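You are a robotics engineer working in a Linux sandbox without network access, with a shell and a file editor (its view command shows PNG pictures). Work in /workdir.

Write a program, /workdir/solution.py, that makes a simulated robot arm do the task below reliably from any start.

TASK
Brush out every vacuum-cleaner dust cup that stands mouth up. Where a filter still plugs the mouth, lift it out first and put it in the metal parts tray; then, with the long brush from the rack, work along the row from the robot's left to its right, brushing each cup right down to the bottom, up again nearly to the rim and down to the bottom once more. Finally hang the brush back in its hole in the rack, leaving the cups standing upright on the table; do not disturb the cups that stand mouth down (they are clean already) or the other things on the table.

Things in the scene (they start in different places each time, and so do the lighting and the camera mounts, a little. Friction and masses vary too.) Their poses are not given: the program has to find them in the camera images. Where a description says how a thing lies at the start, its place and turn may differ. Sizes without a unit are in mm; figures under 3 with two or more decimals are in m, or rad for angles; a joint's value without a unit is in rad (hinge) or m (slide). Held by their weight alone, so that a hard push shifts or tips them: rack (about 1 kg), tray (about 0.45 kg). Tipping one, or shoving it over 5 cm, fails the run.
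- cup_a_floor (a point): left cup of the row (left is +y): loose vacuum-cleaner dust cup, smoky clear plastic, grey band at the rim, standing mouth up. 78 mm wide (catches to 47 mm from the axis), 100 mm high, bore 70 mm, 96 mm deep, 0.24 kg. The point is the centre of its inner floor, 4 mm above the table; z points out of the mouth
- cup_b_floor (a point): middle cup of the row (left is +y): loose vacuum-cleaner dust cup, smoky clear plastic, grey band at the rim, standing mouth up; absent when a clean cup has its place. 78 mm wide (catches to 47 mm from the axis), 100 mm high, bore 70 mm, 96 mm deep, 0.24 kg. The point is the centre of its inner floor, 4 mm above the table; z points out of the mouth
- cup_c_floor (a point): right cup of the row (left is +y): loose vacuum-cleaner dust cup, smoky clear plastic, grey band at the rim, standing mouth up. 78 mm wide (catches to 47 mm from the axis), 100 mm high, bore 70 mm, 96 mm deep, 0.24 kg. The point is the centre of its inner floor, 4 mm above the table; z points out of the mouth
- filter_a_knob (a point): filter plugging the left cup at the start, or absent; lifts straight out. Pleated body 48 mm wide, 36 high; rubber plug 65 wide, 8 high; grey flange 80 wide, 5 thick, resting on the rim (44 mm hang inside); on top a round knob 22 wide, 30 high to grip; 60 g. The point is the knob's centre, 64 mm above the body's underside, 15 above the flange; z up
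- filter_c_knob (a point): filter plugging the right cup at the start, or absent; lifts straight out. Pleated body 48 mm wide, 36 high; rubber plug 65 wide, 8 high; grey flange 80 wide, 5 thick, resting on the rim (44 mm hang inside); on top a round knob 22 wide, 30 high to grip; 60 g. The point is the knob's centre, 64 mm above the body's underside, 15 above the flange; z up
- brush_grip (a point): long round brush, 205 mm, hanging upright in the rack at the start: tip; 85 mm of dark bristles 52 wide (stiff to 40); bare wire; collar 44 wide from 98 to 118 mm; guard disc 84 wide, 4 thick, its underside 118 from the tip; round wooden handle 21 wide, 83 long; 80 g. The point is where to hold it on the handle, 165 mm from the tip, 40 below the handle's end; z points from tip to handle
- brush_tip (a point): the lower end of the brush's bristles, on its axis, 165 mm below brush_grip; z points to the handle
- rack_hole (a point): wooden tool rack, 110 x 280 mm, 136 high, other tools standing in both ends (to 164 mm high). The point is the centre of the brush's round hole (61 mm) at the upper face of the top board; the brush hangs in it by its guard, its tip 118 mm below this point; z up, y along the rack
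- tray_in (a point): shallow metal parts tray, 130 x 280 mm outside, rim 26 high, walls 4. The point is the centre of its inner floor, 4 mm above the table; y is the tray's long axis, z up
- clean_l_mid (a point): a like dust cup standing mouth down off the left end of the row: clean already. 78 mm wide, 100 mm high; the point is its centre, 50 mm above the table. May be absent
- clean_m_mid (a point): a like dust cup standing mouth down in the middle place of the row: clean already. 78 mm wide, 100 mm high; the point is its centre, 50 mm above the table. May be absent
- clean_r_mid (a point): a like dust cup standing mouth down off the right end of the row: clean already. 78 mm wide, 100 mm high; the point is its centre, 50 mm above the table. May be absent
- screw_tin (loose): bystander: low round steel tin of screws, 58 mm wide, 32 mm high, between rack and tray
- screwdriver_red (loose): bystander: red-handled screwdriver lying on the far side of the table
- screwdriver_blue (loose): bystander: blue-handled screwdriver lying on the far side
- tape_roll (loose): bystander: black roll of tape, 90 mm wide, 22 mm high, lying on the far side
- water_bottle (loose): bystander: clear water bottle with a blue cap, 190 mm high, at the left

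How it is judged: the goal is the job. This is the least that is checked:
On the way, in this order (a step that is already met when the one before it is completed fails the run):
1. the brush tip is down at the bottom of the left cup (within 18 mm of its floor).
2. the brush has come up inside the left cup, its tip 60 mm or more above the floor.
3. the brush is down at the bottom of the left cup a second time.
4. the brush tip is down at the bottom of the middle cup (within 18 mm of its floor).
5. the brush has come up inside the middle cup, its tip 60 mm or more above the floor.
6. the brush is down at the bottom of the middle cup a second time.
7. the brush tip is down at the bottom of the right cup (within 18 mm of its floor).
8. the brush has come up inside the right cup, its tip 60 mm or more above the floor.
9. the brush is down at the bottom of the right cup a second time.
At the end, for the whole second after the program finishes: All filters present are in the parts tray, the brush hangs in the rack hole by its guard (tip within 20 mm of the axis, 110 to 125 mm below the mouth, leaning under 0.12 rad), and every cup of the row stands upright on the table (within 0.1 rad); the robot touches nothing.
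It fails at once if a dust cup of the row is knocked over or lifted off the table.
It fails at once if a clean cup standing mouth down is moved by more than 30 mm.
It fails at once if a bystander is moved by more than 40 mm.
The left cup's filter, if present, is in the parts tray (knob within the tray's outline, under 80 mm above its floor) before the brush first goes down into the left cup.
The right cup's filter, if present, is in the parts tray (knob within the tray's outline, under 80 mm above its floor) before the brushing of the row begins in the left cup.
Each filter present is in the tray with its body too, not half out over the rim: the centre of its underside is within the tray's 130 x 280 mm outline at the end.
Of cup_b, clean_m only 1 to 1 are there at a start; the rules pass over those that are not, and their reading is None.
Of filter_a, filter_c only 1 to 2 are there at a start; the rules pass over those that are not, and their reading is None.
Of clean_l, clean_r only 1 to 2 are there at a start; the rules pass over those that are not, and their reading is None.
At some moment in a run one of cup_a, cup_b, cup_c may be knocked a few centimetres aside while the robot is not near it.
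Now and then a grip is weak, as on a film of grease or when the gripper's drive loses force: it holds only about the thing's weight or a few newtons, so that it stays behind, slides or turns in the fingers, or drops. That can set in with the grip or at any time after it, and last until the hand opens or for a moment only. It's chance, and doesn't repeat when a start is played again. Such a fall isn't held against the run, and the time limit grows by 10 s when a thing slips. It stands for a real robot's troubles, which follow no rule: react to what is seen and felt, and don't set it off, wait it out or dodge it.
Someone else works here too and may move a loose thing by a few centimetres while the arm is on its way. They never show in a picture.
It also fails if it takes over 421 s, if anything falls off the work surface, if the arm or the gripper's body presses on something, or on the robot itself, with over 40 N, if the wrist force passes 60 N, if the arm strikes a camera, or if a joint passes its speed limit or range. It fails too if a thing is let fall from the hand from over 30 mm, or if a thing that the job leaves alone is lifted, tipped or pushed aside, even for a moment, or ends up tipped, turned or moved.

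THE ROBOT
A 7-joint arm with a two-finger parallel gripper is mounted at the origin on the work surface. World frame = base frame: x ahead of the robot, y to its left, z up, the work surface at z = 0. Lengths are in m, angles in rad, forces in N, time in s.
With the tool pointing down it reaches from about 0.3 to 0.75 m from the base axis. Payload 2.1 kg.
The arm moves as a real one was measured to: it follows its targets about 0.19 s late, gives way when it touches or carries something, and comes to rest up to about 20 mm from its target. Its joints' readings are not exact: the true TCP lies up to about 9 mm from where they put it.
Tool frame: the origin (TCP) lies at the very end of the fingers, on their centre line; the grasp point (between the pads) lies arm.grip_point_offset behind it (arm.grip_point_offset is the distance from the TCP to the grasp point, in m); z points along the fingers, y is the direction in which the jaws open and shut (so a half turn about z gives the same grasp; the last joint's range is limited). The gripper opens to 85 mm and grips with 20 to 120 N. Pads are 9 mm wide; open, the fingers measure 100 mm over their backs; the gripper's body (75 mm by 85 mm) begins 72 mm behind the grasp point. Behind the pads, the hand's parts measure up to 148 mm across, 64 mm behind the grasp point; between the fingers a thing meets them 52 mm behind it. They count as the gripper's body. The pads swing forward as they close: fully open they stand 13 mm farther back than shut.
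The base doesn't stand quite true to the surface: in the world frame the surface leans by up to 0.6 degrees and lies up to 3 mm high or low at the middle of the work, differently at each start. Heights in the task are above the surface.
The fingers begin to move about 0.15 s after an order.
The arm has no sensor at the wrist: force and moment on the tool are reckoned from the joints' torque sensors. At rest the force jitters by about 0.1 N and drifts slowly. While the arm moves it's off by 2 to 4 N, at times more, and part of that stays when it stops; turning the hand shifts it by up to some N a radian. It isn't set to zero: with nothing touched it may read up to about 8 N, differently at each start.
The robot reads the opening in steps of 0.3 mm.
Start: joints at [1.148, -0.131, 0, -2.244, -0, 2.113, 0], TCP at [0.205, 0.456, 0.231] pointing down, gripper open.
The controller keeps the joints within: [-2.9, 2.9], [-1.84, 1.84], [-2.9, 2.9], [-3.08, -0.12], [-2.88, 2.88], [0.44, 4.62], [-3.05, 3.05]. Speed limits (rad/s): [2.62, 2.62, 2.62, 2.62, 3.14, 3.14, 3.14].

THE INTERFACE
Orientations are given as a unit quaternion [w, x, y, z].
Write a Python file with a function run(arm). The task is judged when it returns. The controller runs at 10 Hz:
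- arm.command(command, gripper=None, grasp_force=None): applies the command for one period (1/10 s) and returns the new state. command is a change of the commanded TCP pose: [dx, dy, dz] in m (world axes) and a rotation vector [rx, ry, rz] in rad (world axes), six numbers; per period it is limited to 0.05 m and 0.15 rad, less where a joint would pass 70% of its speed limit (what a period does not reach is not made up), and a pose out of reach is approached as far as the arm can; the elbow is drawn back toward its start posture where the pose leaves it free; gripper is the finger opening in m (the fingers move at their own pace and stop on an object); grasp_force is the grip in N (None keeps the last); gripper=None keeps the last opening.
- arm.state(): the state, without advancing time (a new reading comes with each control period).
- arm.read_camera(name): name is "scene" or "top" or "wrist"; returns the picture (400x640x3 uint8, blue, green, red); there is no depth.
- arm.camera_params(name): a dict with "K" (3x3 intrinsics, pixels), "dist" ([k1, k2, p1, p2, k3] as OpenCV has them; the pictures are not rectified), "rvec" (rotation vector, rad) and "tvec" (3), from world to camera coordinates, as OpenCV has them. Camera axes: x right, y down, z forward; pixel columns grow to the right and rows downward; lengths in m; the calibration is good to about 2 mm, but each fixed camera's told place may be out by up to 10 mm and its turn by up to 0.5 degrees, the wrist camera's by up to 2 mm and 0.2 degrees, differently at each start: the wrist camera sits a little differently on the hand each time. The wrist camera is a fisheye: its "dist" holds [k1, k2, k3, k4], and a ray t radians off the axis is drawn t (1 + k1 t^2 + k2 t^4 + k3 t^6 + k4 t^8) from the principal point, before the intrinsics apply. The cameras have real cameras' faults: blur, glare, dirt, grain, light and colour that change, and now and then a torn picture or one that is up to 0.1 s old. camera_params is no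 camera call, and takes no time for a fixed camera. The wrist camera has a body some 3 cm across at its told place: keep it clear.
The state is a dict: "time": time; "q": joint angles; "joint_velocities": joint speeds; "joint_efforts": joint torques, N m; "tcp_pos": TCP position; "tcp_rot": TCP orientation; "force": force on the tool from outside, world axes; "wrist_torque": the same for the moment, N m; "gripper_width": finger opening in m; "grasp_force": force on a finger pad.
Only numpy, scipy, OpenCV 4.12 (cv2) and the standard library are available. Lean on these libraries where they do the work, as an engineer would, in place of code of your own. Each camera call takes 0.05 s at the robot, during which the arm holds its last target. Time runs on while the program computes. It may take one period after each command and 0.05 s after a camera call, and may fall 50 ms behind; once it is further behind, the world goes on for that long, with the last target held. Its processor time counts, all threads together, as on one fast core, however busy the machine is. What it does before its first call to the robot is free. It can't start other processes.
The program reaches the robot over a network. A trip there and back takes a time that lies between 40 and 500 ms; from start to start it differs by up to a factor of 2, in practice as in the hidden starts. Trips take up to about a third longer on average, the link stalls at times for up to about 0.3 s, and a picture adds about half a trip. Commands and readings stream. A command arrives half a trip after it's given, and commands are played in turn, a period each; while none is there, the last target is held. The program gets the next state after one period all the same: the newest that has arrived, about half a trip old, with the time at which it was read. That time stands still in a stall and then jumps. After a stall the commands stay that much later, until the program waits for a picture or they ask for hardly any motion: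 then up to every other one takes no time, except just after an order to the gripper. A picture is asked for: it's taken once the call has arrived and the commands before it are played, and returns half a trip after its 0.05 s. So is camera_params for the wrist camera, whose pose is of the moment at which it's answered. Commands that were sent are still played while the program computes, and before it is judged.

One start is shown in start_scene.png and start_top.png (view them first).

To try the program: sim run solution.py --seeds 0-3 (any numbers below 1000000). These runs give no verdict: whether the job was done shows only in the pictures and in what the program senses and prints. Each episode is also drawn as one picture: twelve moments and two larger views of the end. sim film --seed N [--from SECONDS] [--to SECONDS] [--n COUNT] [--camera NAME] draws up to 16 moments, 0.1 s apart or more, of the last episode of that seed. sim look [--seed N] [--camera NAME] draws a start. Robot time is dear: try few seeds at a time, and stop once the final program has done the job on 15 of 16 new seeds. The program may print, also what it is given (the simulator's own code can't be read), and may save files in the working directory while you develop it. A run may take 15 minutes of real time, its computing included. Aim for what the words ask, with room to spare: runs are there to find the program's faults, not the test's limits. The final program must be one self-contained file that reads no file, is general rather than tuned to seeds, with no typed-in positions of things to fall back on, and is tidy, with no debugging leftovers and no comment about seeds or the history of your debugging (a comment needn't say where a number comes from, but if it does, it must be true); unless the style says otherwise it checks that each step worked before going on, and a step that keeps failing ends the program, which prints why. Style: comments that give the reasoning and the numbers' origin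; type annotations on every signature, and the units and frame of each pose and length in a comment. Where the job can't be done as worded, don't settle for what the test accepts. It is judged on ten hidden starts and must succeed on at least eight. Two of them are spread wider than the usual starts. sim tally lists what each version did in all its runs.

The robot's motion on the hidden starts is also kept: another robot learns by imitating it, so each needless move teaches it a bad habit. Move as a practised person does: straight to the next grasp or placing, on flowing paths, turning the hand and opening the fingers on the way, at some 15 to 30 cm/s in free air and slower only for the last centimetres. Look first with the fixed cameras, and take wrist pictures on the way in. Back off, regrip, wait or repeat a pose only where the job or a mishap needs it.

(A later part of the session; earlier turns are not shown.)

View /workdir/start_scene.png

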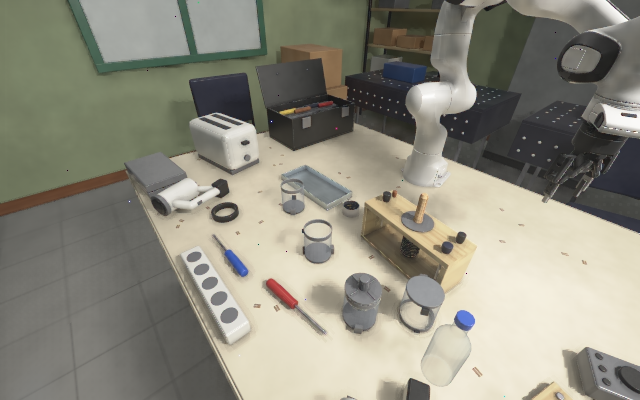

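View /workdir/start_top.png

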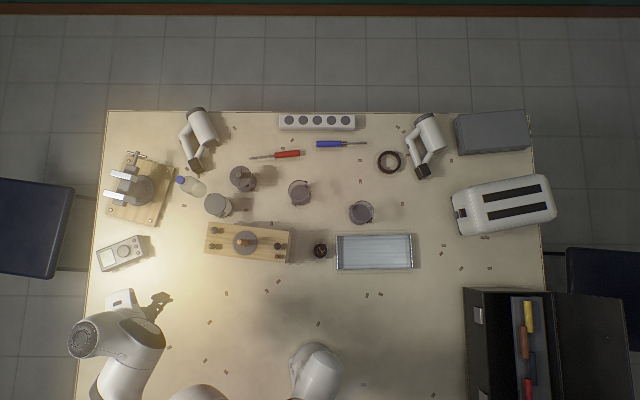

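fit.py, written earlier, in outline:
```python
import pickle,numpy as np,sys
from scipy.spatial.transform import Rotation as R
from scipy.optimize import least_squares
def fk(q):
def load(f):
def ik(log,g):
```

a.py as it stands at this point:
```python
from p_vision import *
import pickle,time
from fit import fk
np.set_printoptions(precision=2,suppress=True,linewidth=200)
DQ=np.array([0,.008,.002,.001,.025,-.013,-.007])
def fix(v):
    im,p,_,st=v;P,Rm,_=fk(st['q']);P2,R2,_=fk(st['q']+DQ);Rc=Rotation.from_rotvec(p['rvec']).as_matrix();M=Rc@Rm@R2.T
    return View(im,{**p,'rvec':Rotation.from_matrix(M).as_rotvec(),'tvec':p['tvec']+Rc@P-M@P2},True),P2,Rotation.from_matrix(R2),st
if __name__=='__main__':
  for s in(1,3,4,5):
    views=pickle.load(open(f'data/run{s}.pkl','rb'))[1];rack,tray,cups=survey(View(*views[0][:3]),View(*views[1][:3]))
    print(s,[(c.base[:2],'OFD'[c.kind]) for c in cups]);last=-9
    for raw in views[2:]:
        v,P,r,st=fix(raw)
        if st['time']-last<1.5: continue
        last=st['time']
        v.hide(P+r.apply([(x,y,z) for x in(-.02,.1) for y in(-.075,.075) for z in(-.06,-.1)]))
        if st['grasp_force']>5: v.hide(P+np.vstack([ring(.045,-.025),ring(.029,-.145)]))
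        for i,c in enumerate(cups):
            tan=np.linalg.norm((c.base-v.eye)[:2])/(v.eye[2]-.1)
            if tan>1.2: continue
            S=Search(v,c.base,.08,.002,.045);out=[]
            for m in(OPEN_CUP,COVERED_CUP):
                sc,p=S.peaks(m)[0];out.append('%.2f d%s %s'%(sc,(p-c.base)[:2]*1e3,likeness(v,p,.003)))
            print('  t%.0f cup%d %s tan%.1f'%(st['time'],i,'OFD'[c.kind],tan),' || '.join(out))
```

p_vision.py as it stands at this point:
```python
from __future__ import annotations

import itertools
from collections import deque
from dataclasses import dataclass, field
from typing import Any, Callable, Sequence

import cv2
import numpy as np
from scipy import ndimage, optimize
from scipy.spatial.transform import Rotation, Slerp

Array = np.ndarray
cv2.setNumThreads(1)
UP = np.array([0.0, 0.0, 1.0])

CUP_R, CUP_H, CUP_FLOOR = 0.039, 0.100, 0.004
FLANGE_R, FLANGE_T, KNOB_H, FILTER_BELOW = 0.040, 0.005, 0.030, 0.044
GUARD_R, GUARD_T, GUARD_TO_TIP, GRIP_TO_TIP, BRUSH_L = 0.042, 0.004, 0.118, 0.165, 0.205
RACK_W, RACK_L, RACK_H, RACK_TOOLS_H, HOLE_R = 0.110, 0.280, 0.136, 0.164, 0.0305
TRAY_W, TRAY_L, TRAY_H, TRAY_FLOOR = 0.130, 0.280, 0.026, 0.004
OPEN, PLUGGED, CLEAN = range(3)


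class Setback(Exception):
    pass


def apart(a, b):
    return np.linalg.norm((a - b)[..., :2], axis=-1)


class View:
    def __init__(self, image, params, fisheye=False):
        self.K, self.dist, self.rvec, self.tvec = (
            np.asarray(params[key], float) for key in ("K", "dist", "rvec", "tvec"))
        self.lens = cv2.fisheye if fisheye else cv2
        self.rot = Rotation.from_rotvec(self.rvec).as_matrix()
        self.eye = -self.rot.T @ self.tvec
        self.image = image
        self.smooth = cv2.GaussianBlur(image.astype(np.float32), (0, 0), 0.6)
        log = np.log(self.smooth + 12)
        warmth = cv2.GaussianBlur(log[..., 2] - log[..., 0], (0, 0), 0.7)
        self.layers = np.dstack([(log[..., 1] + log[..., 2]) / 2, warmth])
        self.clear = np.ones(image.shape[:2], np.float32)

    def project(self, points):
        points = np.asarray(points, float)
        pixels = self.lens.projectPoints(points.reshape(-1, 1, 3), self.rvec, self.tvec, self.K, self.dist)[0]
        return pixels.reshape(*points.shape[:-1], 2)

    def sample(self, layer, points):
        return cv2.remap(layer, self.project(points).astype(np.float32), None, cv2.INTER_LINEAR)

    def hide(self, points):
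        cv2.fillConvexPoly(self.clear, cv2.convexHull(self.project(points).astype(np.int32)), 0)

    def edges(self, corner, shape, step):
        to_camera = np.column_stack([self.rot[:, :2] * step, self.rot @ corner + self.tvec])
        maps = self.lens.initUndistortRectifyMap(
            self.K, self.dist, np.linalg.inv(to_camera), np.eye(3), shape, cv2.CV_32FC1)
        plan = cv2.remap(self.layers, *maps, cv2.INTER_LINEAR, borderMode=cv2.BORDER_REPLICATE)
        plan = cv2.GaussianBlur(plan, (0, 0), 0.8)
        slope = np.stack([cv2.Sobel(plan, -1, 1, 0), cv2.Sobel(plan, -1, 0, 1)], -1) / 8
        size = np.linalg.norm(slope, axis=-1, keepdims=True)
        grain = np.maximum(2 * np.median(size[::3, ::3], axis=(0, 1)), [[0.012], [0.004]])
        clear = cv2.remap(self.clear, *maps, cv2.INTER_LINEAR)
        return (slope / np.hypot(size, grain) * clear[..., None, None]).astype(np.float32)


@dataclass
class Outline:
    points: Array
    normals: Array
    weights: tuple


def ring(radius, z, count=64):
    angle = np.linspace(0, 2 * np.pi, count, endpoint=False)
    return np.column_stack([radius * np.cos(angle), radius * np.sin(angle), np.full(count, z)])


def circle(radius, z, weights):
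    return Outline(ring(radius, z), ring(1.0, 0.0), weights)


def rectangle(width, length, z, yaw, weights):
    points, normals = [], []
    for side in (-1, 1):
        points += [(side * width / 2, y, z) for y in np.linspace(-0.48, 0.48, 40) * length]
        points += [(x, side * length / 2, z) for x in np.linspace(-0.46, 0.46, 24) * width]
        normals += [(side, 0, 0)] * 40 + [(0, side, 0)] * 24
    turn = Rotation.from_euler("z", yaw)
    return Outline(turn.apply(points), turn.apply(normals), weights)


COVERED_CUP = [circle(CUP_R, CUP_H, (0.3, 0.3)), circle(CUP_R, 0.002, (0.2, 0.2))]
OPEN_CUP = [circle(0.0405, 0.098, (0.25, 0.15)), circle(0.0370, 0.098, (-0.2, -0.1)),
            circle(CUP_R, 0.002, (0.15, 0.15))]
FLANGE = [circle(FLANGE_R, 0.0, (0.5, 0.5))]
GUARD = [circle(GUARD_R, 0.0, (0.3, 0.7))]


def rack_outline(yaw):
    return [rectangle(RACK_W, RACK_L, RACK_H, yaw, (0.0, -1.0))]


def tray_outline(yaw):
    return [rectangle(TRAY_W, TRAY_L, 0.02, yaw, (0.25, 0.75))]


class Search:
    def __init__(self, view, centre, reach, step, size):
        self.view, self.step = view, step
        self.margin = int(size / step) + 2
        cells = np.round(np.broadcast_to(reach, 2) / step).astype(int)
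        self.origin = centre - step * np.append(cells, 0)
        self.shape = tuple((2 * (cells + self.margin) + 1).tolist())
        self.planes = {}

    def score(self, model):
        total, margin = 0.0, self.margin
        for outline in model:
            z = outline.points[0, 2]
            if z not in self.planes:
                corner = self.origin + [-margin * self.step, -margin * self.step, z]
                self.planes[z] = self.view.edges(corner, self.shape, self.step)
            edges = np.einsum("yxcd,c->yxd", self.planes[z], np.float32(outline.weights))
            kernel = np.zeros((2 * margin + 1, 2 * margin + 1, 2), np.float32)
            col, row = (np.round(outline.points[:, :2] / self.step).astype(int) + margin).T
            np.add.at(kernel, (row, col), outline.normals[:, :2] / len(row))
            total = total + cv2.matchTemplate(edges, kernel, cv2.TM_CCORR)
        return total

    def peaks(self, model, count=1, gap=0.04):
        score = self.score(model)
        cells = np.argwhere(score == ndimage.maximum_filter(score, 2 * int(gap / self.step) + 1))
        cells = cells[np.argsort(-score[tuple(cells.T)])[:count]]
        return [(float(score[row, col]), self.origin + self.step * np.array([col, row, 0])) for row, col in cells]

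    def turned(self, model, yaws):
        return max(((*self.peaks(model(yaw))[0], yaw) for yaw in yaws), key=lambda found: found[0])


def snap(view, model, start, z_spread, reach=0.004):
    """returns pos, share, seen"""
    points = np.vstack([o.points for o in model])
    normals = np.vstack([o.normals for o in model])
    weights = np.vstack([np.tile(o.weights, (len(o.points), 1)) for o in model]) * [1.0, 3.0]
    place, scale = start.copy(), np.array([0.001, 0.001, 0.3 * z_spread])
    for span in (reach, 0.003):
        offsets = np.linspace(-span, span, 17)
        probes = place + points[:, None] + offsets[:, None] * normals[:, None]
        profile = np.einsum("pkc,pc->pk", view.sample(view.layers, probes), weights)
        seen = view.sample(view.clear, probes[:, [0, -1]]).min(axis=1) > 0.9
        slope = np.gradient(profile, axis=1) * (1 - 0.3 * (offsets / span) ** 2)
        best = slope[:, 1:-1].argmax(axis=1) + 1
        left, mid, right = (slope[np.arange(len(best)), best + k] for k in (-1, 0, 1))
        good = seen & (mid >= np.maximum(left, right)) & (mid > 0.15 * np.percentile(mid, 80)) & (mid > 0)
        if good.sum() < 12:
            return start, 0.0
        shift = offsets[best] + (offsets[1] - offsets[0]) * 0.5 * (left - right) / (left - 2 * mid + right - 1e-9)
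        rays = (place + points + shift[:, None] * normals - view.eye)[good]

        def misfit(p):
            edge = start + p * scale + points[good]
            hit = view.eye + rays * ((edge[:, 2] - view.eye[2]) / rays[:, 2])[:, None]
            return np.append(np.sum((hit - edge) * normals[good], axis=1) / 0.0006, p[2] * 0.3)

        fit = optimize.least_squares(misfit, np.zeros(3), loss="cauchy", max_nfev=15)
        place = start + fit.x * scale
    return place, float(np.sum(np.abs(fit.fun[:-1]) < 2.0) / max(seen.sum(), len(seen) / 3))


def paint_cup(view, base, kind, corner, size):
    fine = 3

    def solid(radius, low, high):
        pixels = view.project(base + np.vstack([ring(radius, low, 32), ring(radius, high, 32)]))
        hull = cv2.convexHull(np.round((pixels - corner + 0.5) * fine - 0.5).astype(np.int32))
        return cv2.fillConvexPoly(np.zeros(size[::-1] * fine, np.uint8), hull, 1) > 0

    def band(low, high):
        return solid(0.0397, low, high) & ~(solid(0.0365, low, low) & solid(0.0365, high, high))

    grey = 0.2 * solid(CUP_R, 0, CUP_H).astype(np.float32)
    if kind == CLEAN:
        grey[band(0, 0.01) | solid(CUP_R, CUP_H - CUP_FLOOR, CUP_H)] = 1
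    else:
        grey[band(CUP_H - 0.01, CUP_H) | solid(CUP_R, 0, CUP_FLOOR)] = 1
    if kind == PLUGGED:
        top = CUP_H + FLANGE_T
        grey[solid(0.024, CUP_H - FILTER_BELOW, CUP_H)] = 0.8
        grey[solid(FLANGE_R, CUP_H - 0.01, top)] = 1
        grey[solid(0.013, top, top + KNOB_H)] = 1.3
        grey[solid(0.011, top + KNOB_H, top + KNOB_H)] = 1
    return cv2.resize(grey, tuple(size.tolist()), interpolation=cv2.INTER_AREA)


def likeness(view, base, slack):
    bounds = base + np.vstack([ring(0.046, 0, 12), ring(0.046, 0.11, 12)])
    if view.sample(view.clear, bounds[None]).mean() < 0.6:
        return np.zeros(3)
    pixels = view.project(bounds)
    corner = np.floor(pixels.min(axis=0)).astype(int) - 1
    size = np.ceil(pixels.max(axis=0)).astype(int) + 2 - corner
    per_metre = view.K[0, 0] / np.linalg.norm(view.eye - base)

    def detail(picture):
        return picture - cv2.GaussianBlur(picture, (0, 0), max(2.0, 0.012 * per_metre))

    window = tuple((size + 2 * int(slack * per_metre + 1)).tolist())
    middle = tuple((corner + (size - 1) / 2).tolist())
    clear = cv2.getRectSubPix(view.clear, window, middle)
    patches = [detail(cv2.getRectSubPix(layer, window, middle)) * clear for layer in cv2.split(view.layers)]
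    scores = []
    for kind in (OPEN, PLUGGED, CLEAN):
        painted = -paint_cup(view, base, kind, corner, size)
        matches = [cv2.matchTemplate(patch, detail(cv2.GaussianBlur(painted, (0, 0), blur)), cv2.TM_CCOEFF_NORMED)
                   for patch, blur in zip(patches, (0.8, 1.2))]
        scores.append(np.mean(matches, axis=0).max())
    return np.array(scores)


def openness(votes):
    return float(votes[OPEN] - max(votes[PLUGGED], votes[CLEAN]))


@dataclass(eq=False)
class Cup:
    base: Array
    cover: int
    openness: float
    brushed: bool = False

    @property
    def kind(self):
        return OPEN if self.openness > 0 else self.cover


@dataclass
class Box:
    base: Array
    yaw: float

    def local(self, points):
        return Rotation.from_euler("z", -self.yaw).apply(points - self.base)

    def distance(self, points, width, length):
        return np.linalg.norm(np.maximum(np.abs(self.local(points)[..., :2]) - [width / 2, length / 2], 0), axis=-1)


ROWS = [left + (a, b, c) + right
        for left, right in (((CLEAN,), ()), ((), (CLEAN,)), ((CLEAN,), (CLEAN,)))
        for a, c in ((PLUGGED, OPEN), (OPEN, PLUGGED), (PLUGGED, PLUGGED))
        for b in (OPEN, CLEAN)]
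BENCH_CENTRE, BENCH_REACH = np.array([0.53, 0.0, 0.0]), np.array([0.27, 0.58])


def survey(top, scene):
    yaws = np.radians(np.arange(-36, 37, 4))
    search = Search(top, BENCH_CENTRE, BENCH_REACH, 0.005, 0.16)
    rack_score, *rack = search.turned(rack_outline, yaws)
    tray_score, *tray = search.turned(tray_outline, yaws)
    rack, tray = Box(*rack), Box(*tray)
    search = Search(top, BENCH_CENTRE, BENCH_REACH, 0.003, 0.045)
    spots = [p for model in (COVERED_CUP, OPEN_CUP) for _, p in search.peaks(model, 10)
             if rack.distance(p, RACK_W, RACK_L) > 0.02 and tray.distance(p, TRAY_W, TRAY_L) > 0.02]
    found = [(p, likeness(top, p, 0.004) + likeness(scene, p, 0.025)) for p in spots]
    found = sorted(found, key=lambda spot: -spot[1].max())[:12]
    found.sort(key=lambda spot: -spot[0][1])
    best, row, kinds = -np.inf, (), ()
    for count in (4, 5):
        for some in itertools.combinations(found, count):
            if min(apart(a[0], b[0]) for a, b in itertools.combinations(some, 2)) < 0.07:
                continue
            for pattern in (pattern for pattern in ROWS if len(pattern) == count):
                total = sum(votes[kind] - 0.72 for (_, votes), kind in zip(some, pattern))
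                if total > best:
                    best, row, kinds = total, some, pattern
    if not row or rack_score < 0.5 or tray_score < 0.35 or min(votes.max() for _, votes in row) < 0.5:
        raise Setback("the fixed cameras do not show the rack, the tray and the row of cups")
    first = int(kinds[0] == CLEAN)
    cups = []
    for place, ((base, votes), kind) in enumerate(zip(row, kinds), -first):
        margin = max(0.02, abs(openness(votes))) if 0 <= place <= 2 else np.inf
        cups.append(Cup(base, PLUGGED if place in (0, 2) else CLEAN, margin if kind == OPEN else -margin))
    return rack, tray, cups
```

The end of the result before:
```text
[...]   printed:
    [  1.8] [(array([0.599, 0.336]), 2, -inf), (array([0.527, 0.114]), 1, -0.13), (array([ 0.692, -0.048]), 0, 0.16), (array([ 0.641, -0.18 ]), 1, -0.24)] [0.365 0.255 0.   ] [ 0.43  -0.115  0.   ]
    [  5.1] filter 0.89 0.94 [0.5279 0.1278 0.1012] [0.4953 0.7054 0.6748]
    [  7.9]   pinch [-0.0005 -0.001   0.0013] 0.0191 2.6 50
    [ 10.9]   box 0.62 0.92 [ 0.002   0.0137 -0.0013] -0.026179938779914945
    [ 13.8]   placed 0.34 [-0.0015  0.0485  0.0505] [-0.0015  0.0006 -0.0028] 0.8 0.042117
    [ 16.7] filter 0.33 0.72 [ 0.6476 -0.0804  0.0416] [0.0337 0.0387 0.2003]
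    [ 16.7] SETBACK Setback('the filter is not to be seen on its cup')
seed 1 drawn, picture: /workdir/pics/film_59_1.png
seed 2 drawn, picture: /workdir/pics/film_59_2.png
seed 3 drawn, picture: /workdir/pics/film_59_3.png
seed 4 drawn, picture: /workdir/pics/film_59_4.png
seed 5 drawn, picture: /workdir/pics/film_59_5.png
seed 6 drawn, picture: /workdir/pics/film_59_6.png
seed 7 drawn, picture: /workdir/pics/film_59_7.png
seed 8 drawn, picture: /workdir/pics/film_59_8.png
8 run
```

```bash
cd /workdir; cat > pv.py <<'E'
import pickle,numpy as np,cv2,sys
# pv.py seed:time ...   (crop with prefix c)
ims=[]
for a in sys.argv[1:]:
    crop=a[0]=='c';s,t=a.lstrip('c').split(':');views=pickle.load(open(f'data/run{s}.pkl','rb'))[1]
    v=views[int(t[1:])] if t[0]=='i' else min(views,key=lambda v:abs(v[3]['time']-float(t)));i=v[0]
    i=(255*np.clip(i/np.percentile(i,98),0,1)**.8).astype('u1')
    if crop:i=cv2.resize(i[100:300,140:460],None,fx=2,fy=2,interpolation=cv2.INTER_CUBIC)
    cv2.putText(i,'%s %.1f'%(s,v[3]['time']),(5,20),0,.7,(0,0,255),2);ims.append(i)
ims+=[0*ims[0]]*(-len(ims)%3)
cv2.imwrite('v.png',np.vstack([np.hstack(ims[j:j+3]) for j in range(0,len(ims),3)]))
E
python3 pv.py c3:5.7 8:16.7 8:i-2 c1:39.5 c5:29.5 c6:51.2 c1:13.2 c2:26.9 c5:15.6 c4:31.4 c5:56.3 c1:48.8
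```

View /workdir/v.png

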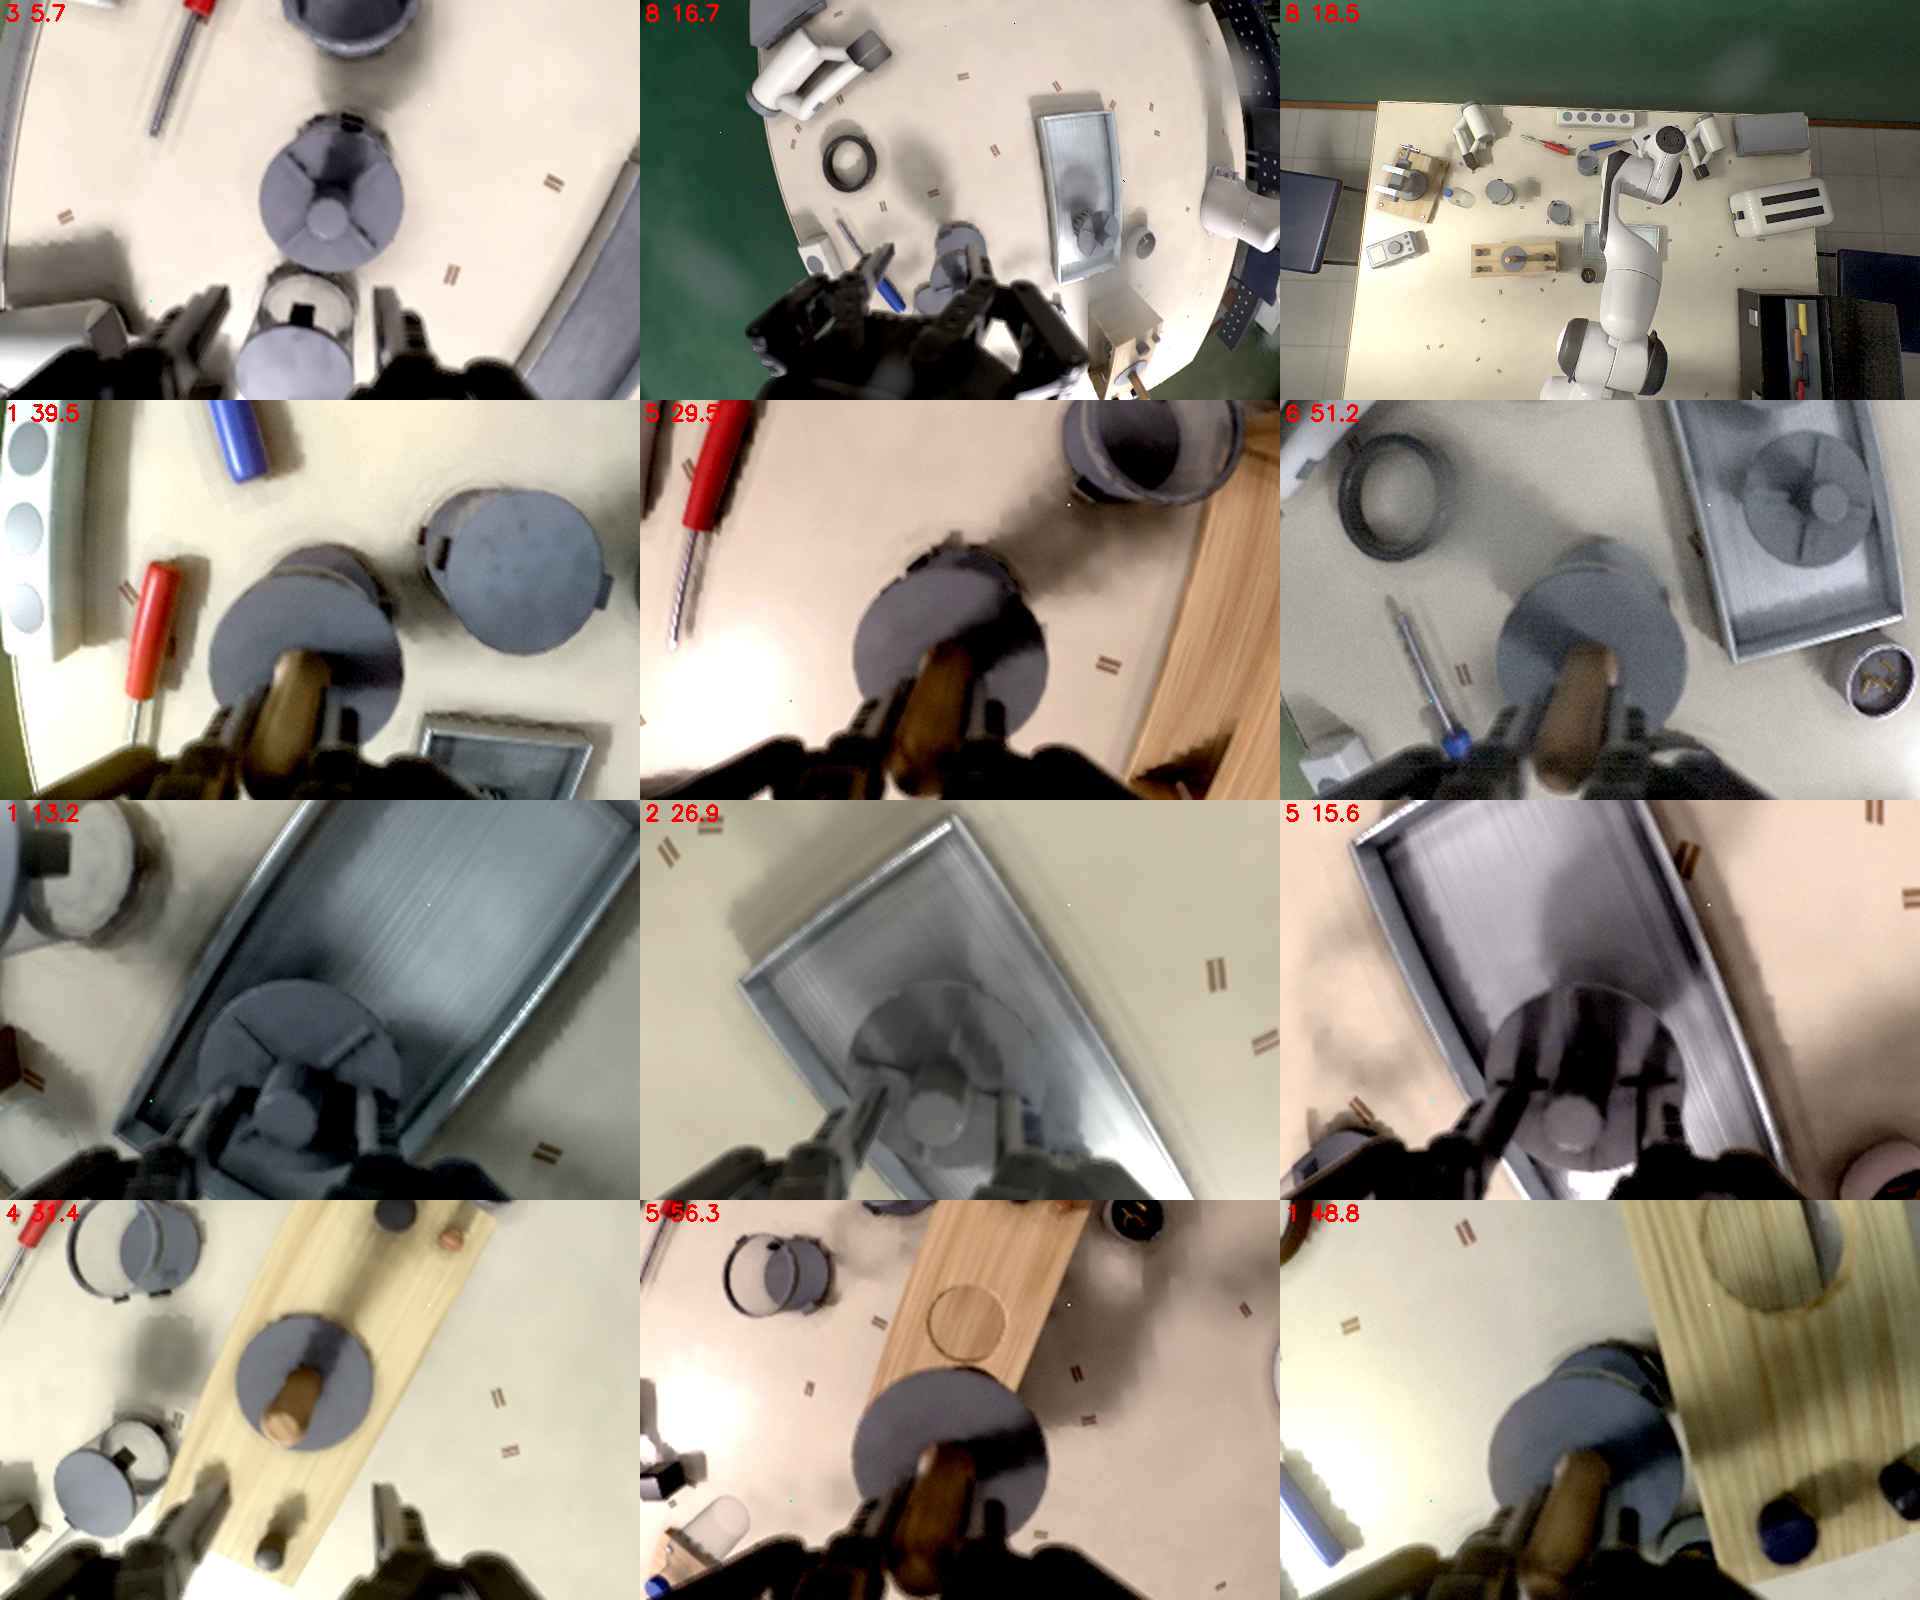

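```bash
cd /workdir; python3 - <<'E'
s=open('p_vision.py').read()
s=s.replace('''    weights: tuple

''','''    weights: tuple
    either_way: bool = False

''',1)
s=s.replace('''            kernel = np.zeros((2''','''            normals = outline.normals[:, :2]
            if outline.either_way:
                edges, normals = doubled(edges), doubled(normals)
            kernel = np.zeros((2''').replace("outline.normals[:, :2] / len(row)","normals / len(row)")
s=s.replace('''class Search:''','''def doubled(vectors):
    x, y = vectors[..., 0], vectors[..., 1]
    return np.stack([x * x - y * y, 2 * x * y], -1)


class Search:''')
s=s.replace('''GUARD = [''','''HOLE = [Outline(ring(HOLE_R, RACK_H), ring(1.0, 0.0), (1.0, 0.0), either_way=True)]
CUP_BASE = [circle(CUP_R, 0.002, (0.4, 0.6))]
GUARD = [''')
open('p_vision.py','w').write(s)
E
cat > a.py <<'E'
from p_vision import *
import pickle,re
from fit import fk
np.set_printoptions(precision=1,suppress=True,linewidth=200)
DQ=np.array([0,.008,.002,.001,.025,-.013,-.007])
txt=open('last.txt').read()
def view(s,t):
    v=min(pickle.load(open(f'data/run{s}.pkl','rb'))[1],key=lambda v:abs(v[3]['time']-t));P,Rm,_=fk(v[3]['q']+DQ);V=View(*v[:3]);r=Rotation.from_matrix(Rm)
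    V.hide(P+r.apply([(x,y,z) for x in(-.02,.1) for y in(-.075,.075) for z in(-.06,-.1)]))
    if v[3]['grasp_force']>5:V.hide(P+np.vstack([ring(.044,-.024),ring(.027,-.144)]))
    return V,P
A=lambda s:np.array(s.split(),float)
for blk in re.split(r'(?m)^(?=seed \d+: )',txt)[1:]:
    s=int(re.match(r'seed (\d+)',blk)[1]);g=re.search(r'guard \S+ \S+ \[(.*?)\]',blk)
    for m in re.finditer(r'\[ *([\d.]+)\] filter \S+ \S+ \[(.*?)\]',blk):
        V,P=view(s,float(m[1]));sc,p=Search(V,A(m[2])*[1,1,0]+.1025*UP,.03,.002,.045).peaks(FLANGE)[0]
        print(s,'filter',p*1e3,[(snap(V,FLANGE,p,z,r)[0]*1e3-p*1e3,round(snap(V,FLANGE,p,z,r)[1],2)) for z,r in((.006,.004),(.004,.003))])
    if not g: continue
    g=A(g[1])-.138*UP;t=float(re.findall(r'\[ *([\d.]+)\]   box',blk)[-1]);V,P=view(s,t)
    print(s,'hole',[(round(a,2),(b-g)[:2]*1e3) for a,b in Search(V,g,.05,.001,.035).peaks(HOLE,2,.008)])
    for m in re.finditer(r'\[ *([\d.]+)\] cup \S+ \S+ \[(.*?)\].*\n.*\n *\[ *([\d.]+)\]   bottom',blk):
        b=A(m[2]);V,P=view(s,float(m[3]));a,p=Search(V,b,.008,.002,.045).peaks(CUP_BASE)[0]
        neg=[Search(V,b+d,.008,.002,.045).peaks(CUP_BASE)[0][0] for d in([0,-.03,0],[.04,0,0],[-.04,0,0])]
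        print('   bottom %.2f'%a,(p-b)[:2]*1e3,np.array(neg)*100)
E
python3 a.py
```

```text
1 filter [692.   94.8 102.5] [(array([ 2. ,  2. , -1.1]), 0.77), (array([ 2. ,  2. , -1.3]), 0.77)]
1 filter [ 532.9 -130.6  102.5] [(array([ 0.1,  0.1, -1.8]), 0.94), (array([ 0. ,  0.1, -1.9]), 0.94)]
1 hole [(0.64, array([2., 2.])), (0.15, array([-27., -50.]))]
   bottom 0.27 [-2.  0.] [7.  6.1 2.9]
   bottom 0.32 [-2. -2.] [26.8  6.5  7.8]
2 filter [641.1 287.2 102.5] [(array([-1.9,  3.7,  1.6]), 0.72), (array([-1.8,  3.7,  1.1]), 0.7)]
2 filter [603.5 -79.2 102.5] [(array([ 2. ,  2.1, -0.4]), 0.84), (array([ 1.9,  2. , -0.4]), 0.81)]
2 hole [(0.8, array([-2., -1.])), (0.17, array([-33., -50.]))]
   bottom 0.41 [ 0. -4.] [30.3 10.2 12.6]
   bottom 0.37 [ 0. -2.] [11.8 10.3  1.3]
3 filter [663.1 216.2 102.5] [(array([-1.1,  6.3, -1. ]), 0.78), (array([-0.9,  5.3,  0.1]), 0.69)]
4 filter [617.9 127.9 102.5] [(array([-1.9, -0. , -1.2]), 0.89), (array([-2. ,  0. , -1.2]), 0.91)]
4 filter [ 654.7 -170.6  102.5] [(array([-1.9,  2. , -0.3]), 0.95), (array([-1.9,  2. , -0.5]), 0.95)]
4 hole [(0.83, array([-1., -3.])), (0.18, array([-34., -50.]))]
   bottom 0.35 [ 0. -2.] [13.2 10.5  6.4]
   bottom 0.39 [-2. -4.] [10.3 11.1  7.9]
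5 filter [ 589.1 -169.2  102.5] [(array([ 0. ,  2. , -5.4]), 0.89), (array([-0. ,  2. , -5.2]), 0.91)]
5 hole [(0.69, array([ 2., -1.])), (0.18, array([26., 50.]))]
   bottom 0.30 [2. 2.] [5.  6.1 7.3]
   bottom 0.37 [0. 0.] [11.8  6.2 14.5]
   bottom 0.33 [0. 0.] [8.3 9.7 4.7]
6 filter [602.  231.9 102.5] [(array([-2.1, -1.9,  0.9]), 0.75), (array([-2.1, -1.8,  0.8]), 0.77)]
6 filter [ 634.8 -188.3  102.5] [(array([ 1.9, -0. ,  1.7]), 0.78), (array([2. , 0.1, 1.2]), 0.77)]
6 hole [(0.48, array([1., 2.])), (0.16, array([ 27., -50.]))]
   bottom 0.29 [ 2. -4.] [22.4 11.2  8.3]
   bottom 0.33 [-2. -2.] [15.7  5.7  4. ]
7 filter [ 551.6 -272.9  102.5] [(array([ 4.1,  5.9, -4.3]), 0.86), (array([ 4. ,  5.6, -4.2]), 0.81)]
7 hole [(0.8, array([-2.,  2.])), (0.15, array([-41., -45.]))]
   bottom 0.35 [ 0. -2.] [9.7 7.4 8.2]
   bottom 0.38 [-2. -2.] [22.6  8.2 10.2]
   bottom 0.42 [-2. -8.] [20.6 10.8  2.3]
8 filter [527.9 127.8 102.5] [(array([-0. ,  0.1, -1.5]), 0.92), (array([ 0. ,  0.2, -1.5]), 0.94)]
8 filter [ 643.6 -102.4  102.5] [(array([  4.3,  26.5, -73.1]), 0.76), (array([  4. ,  21.2, -59.5]), 0.61)]
```

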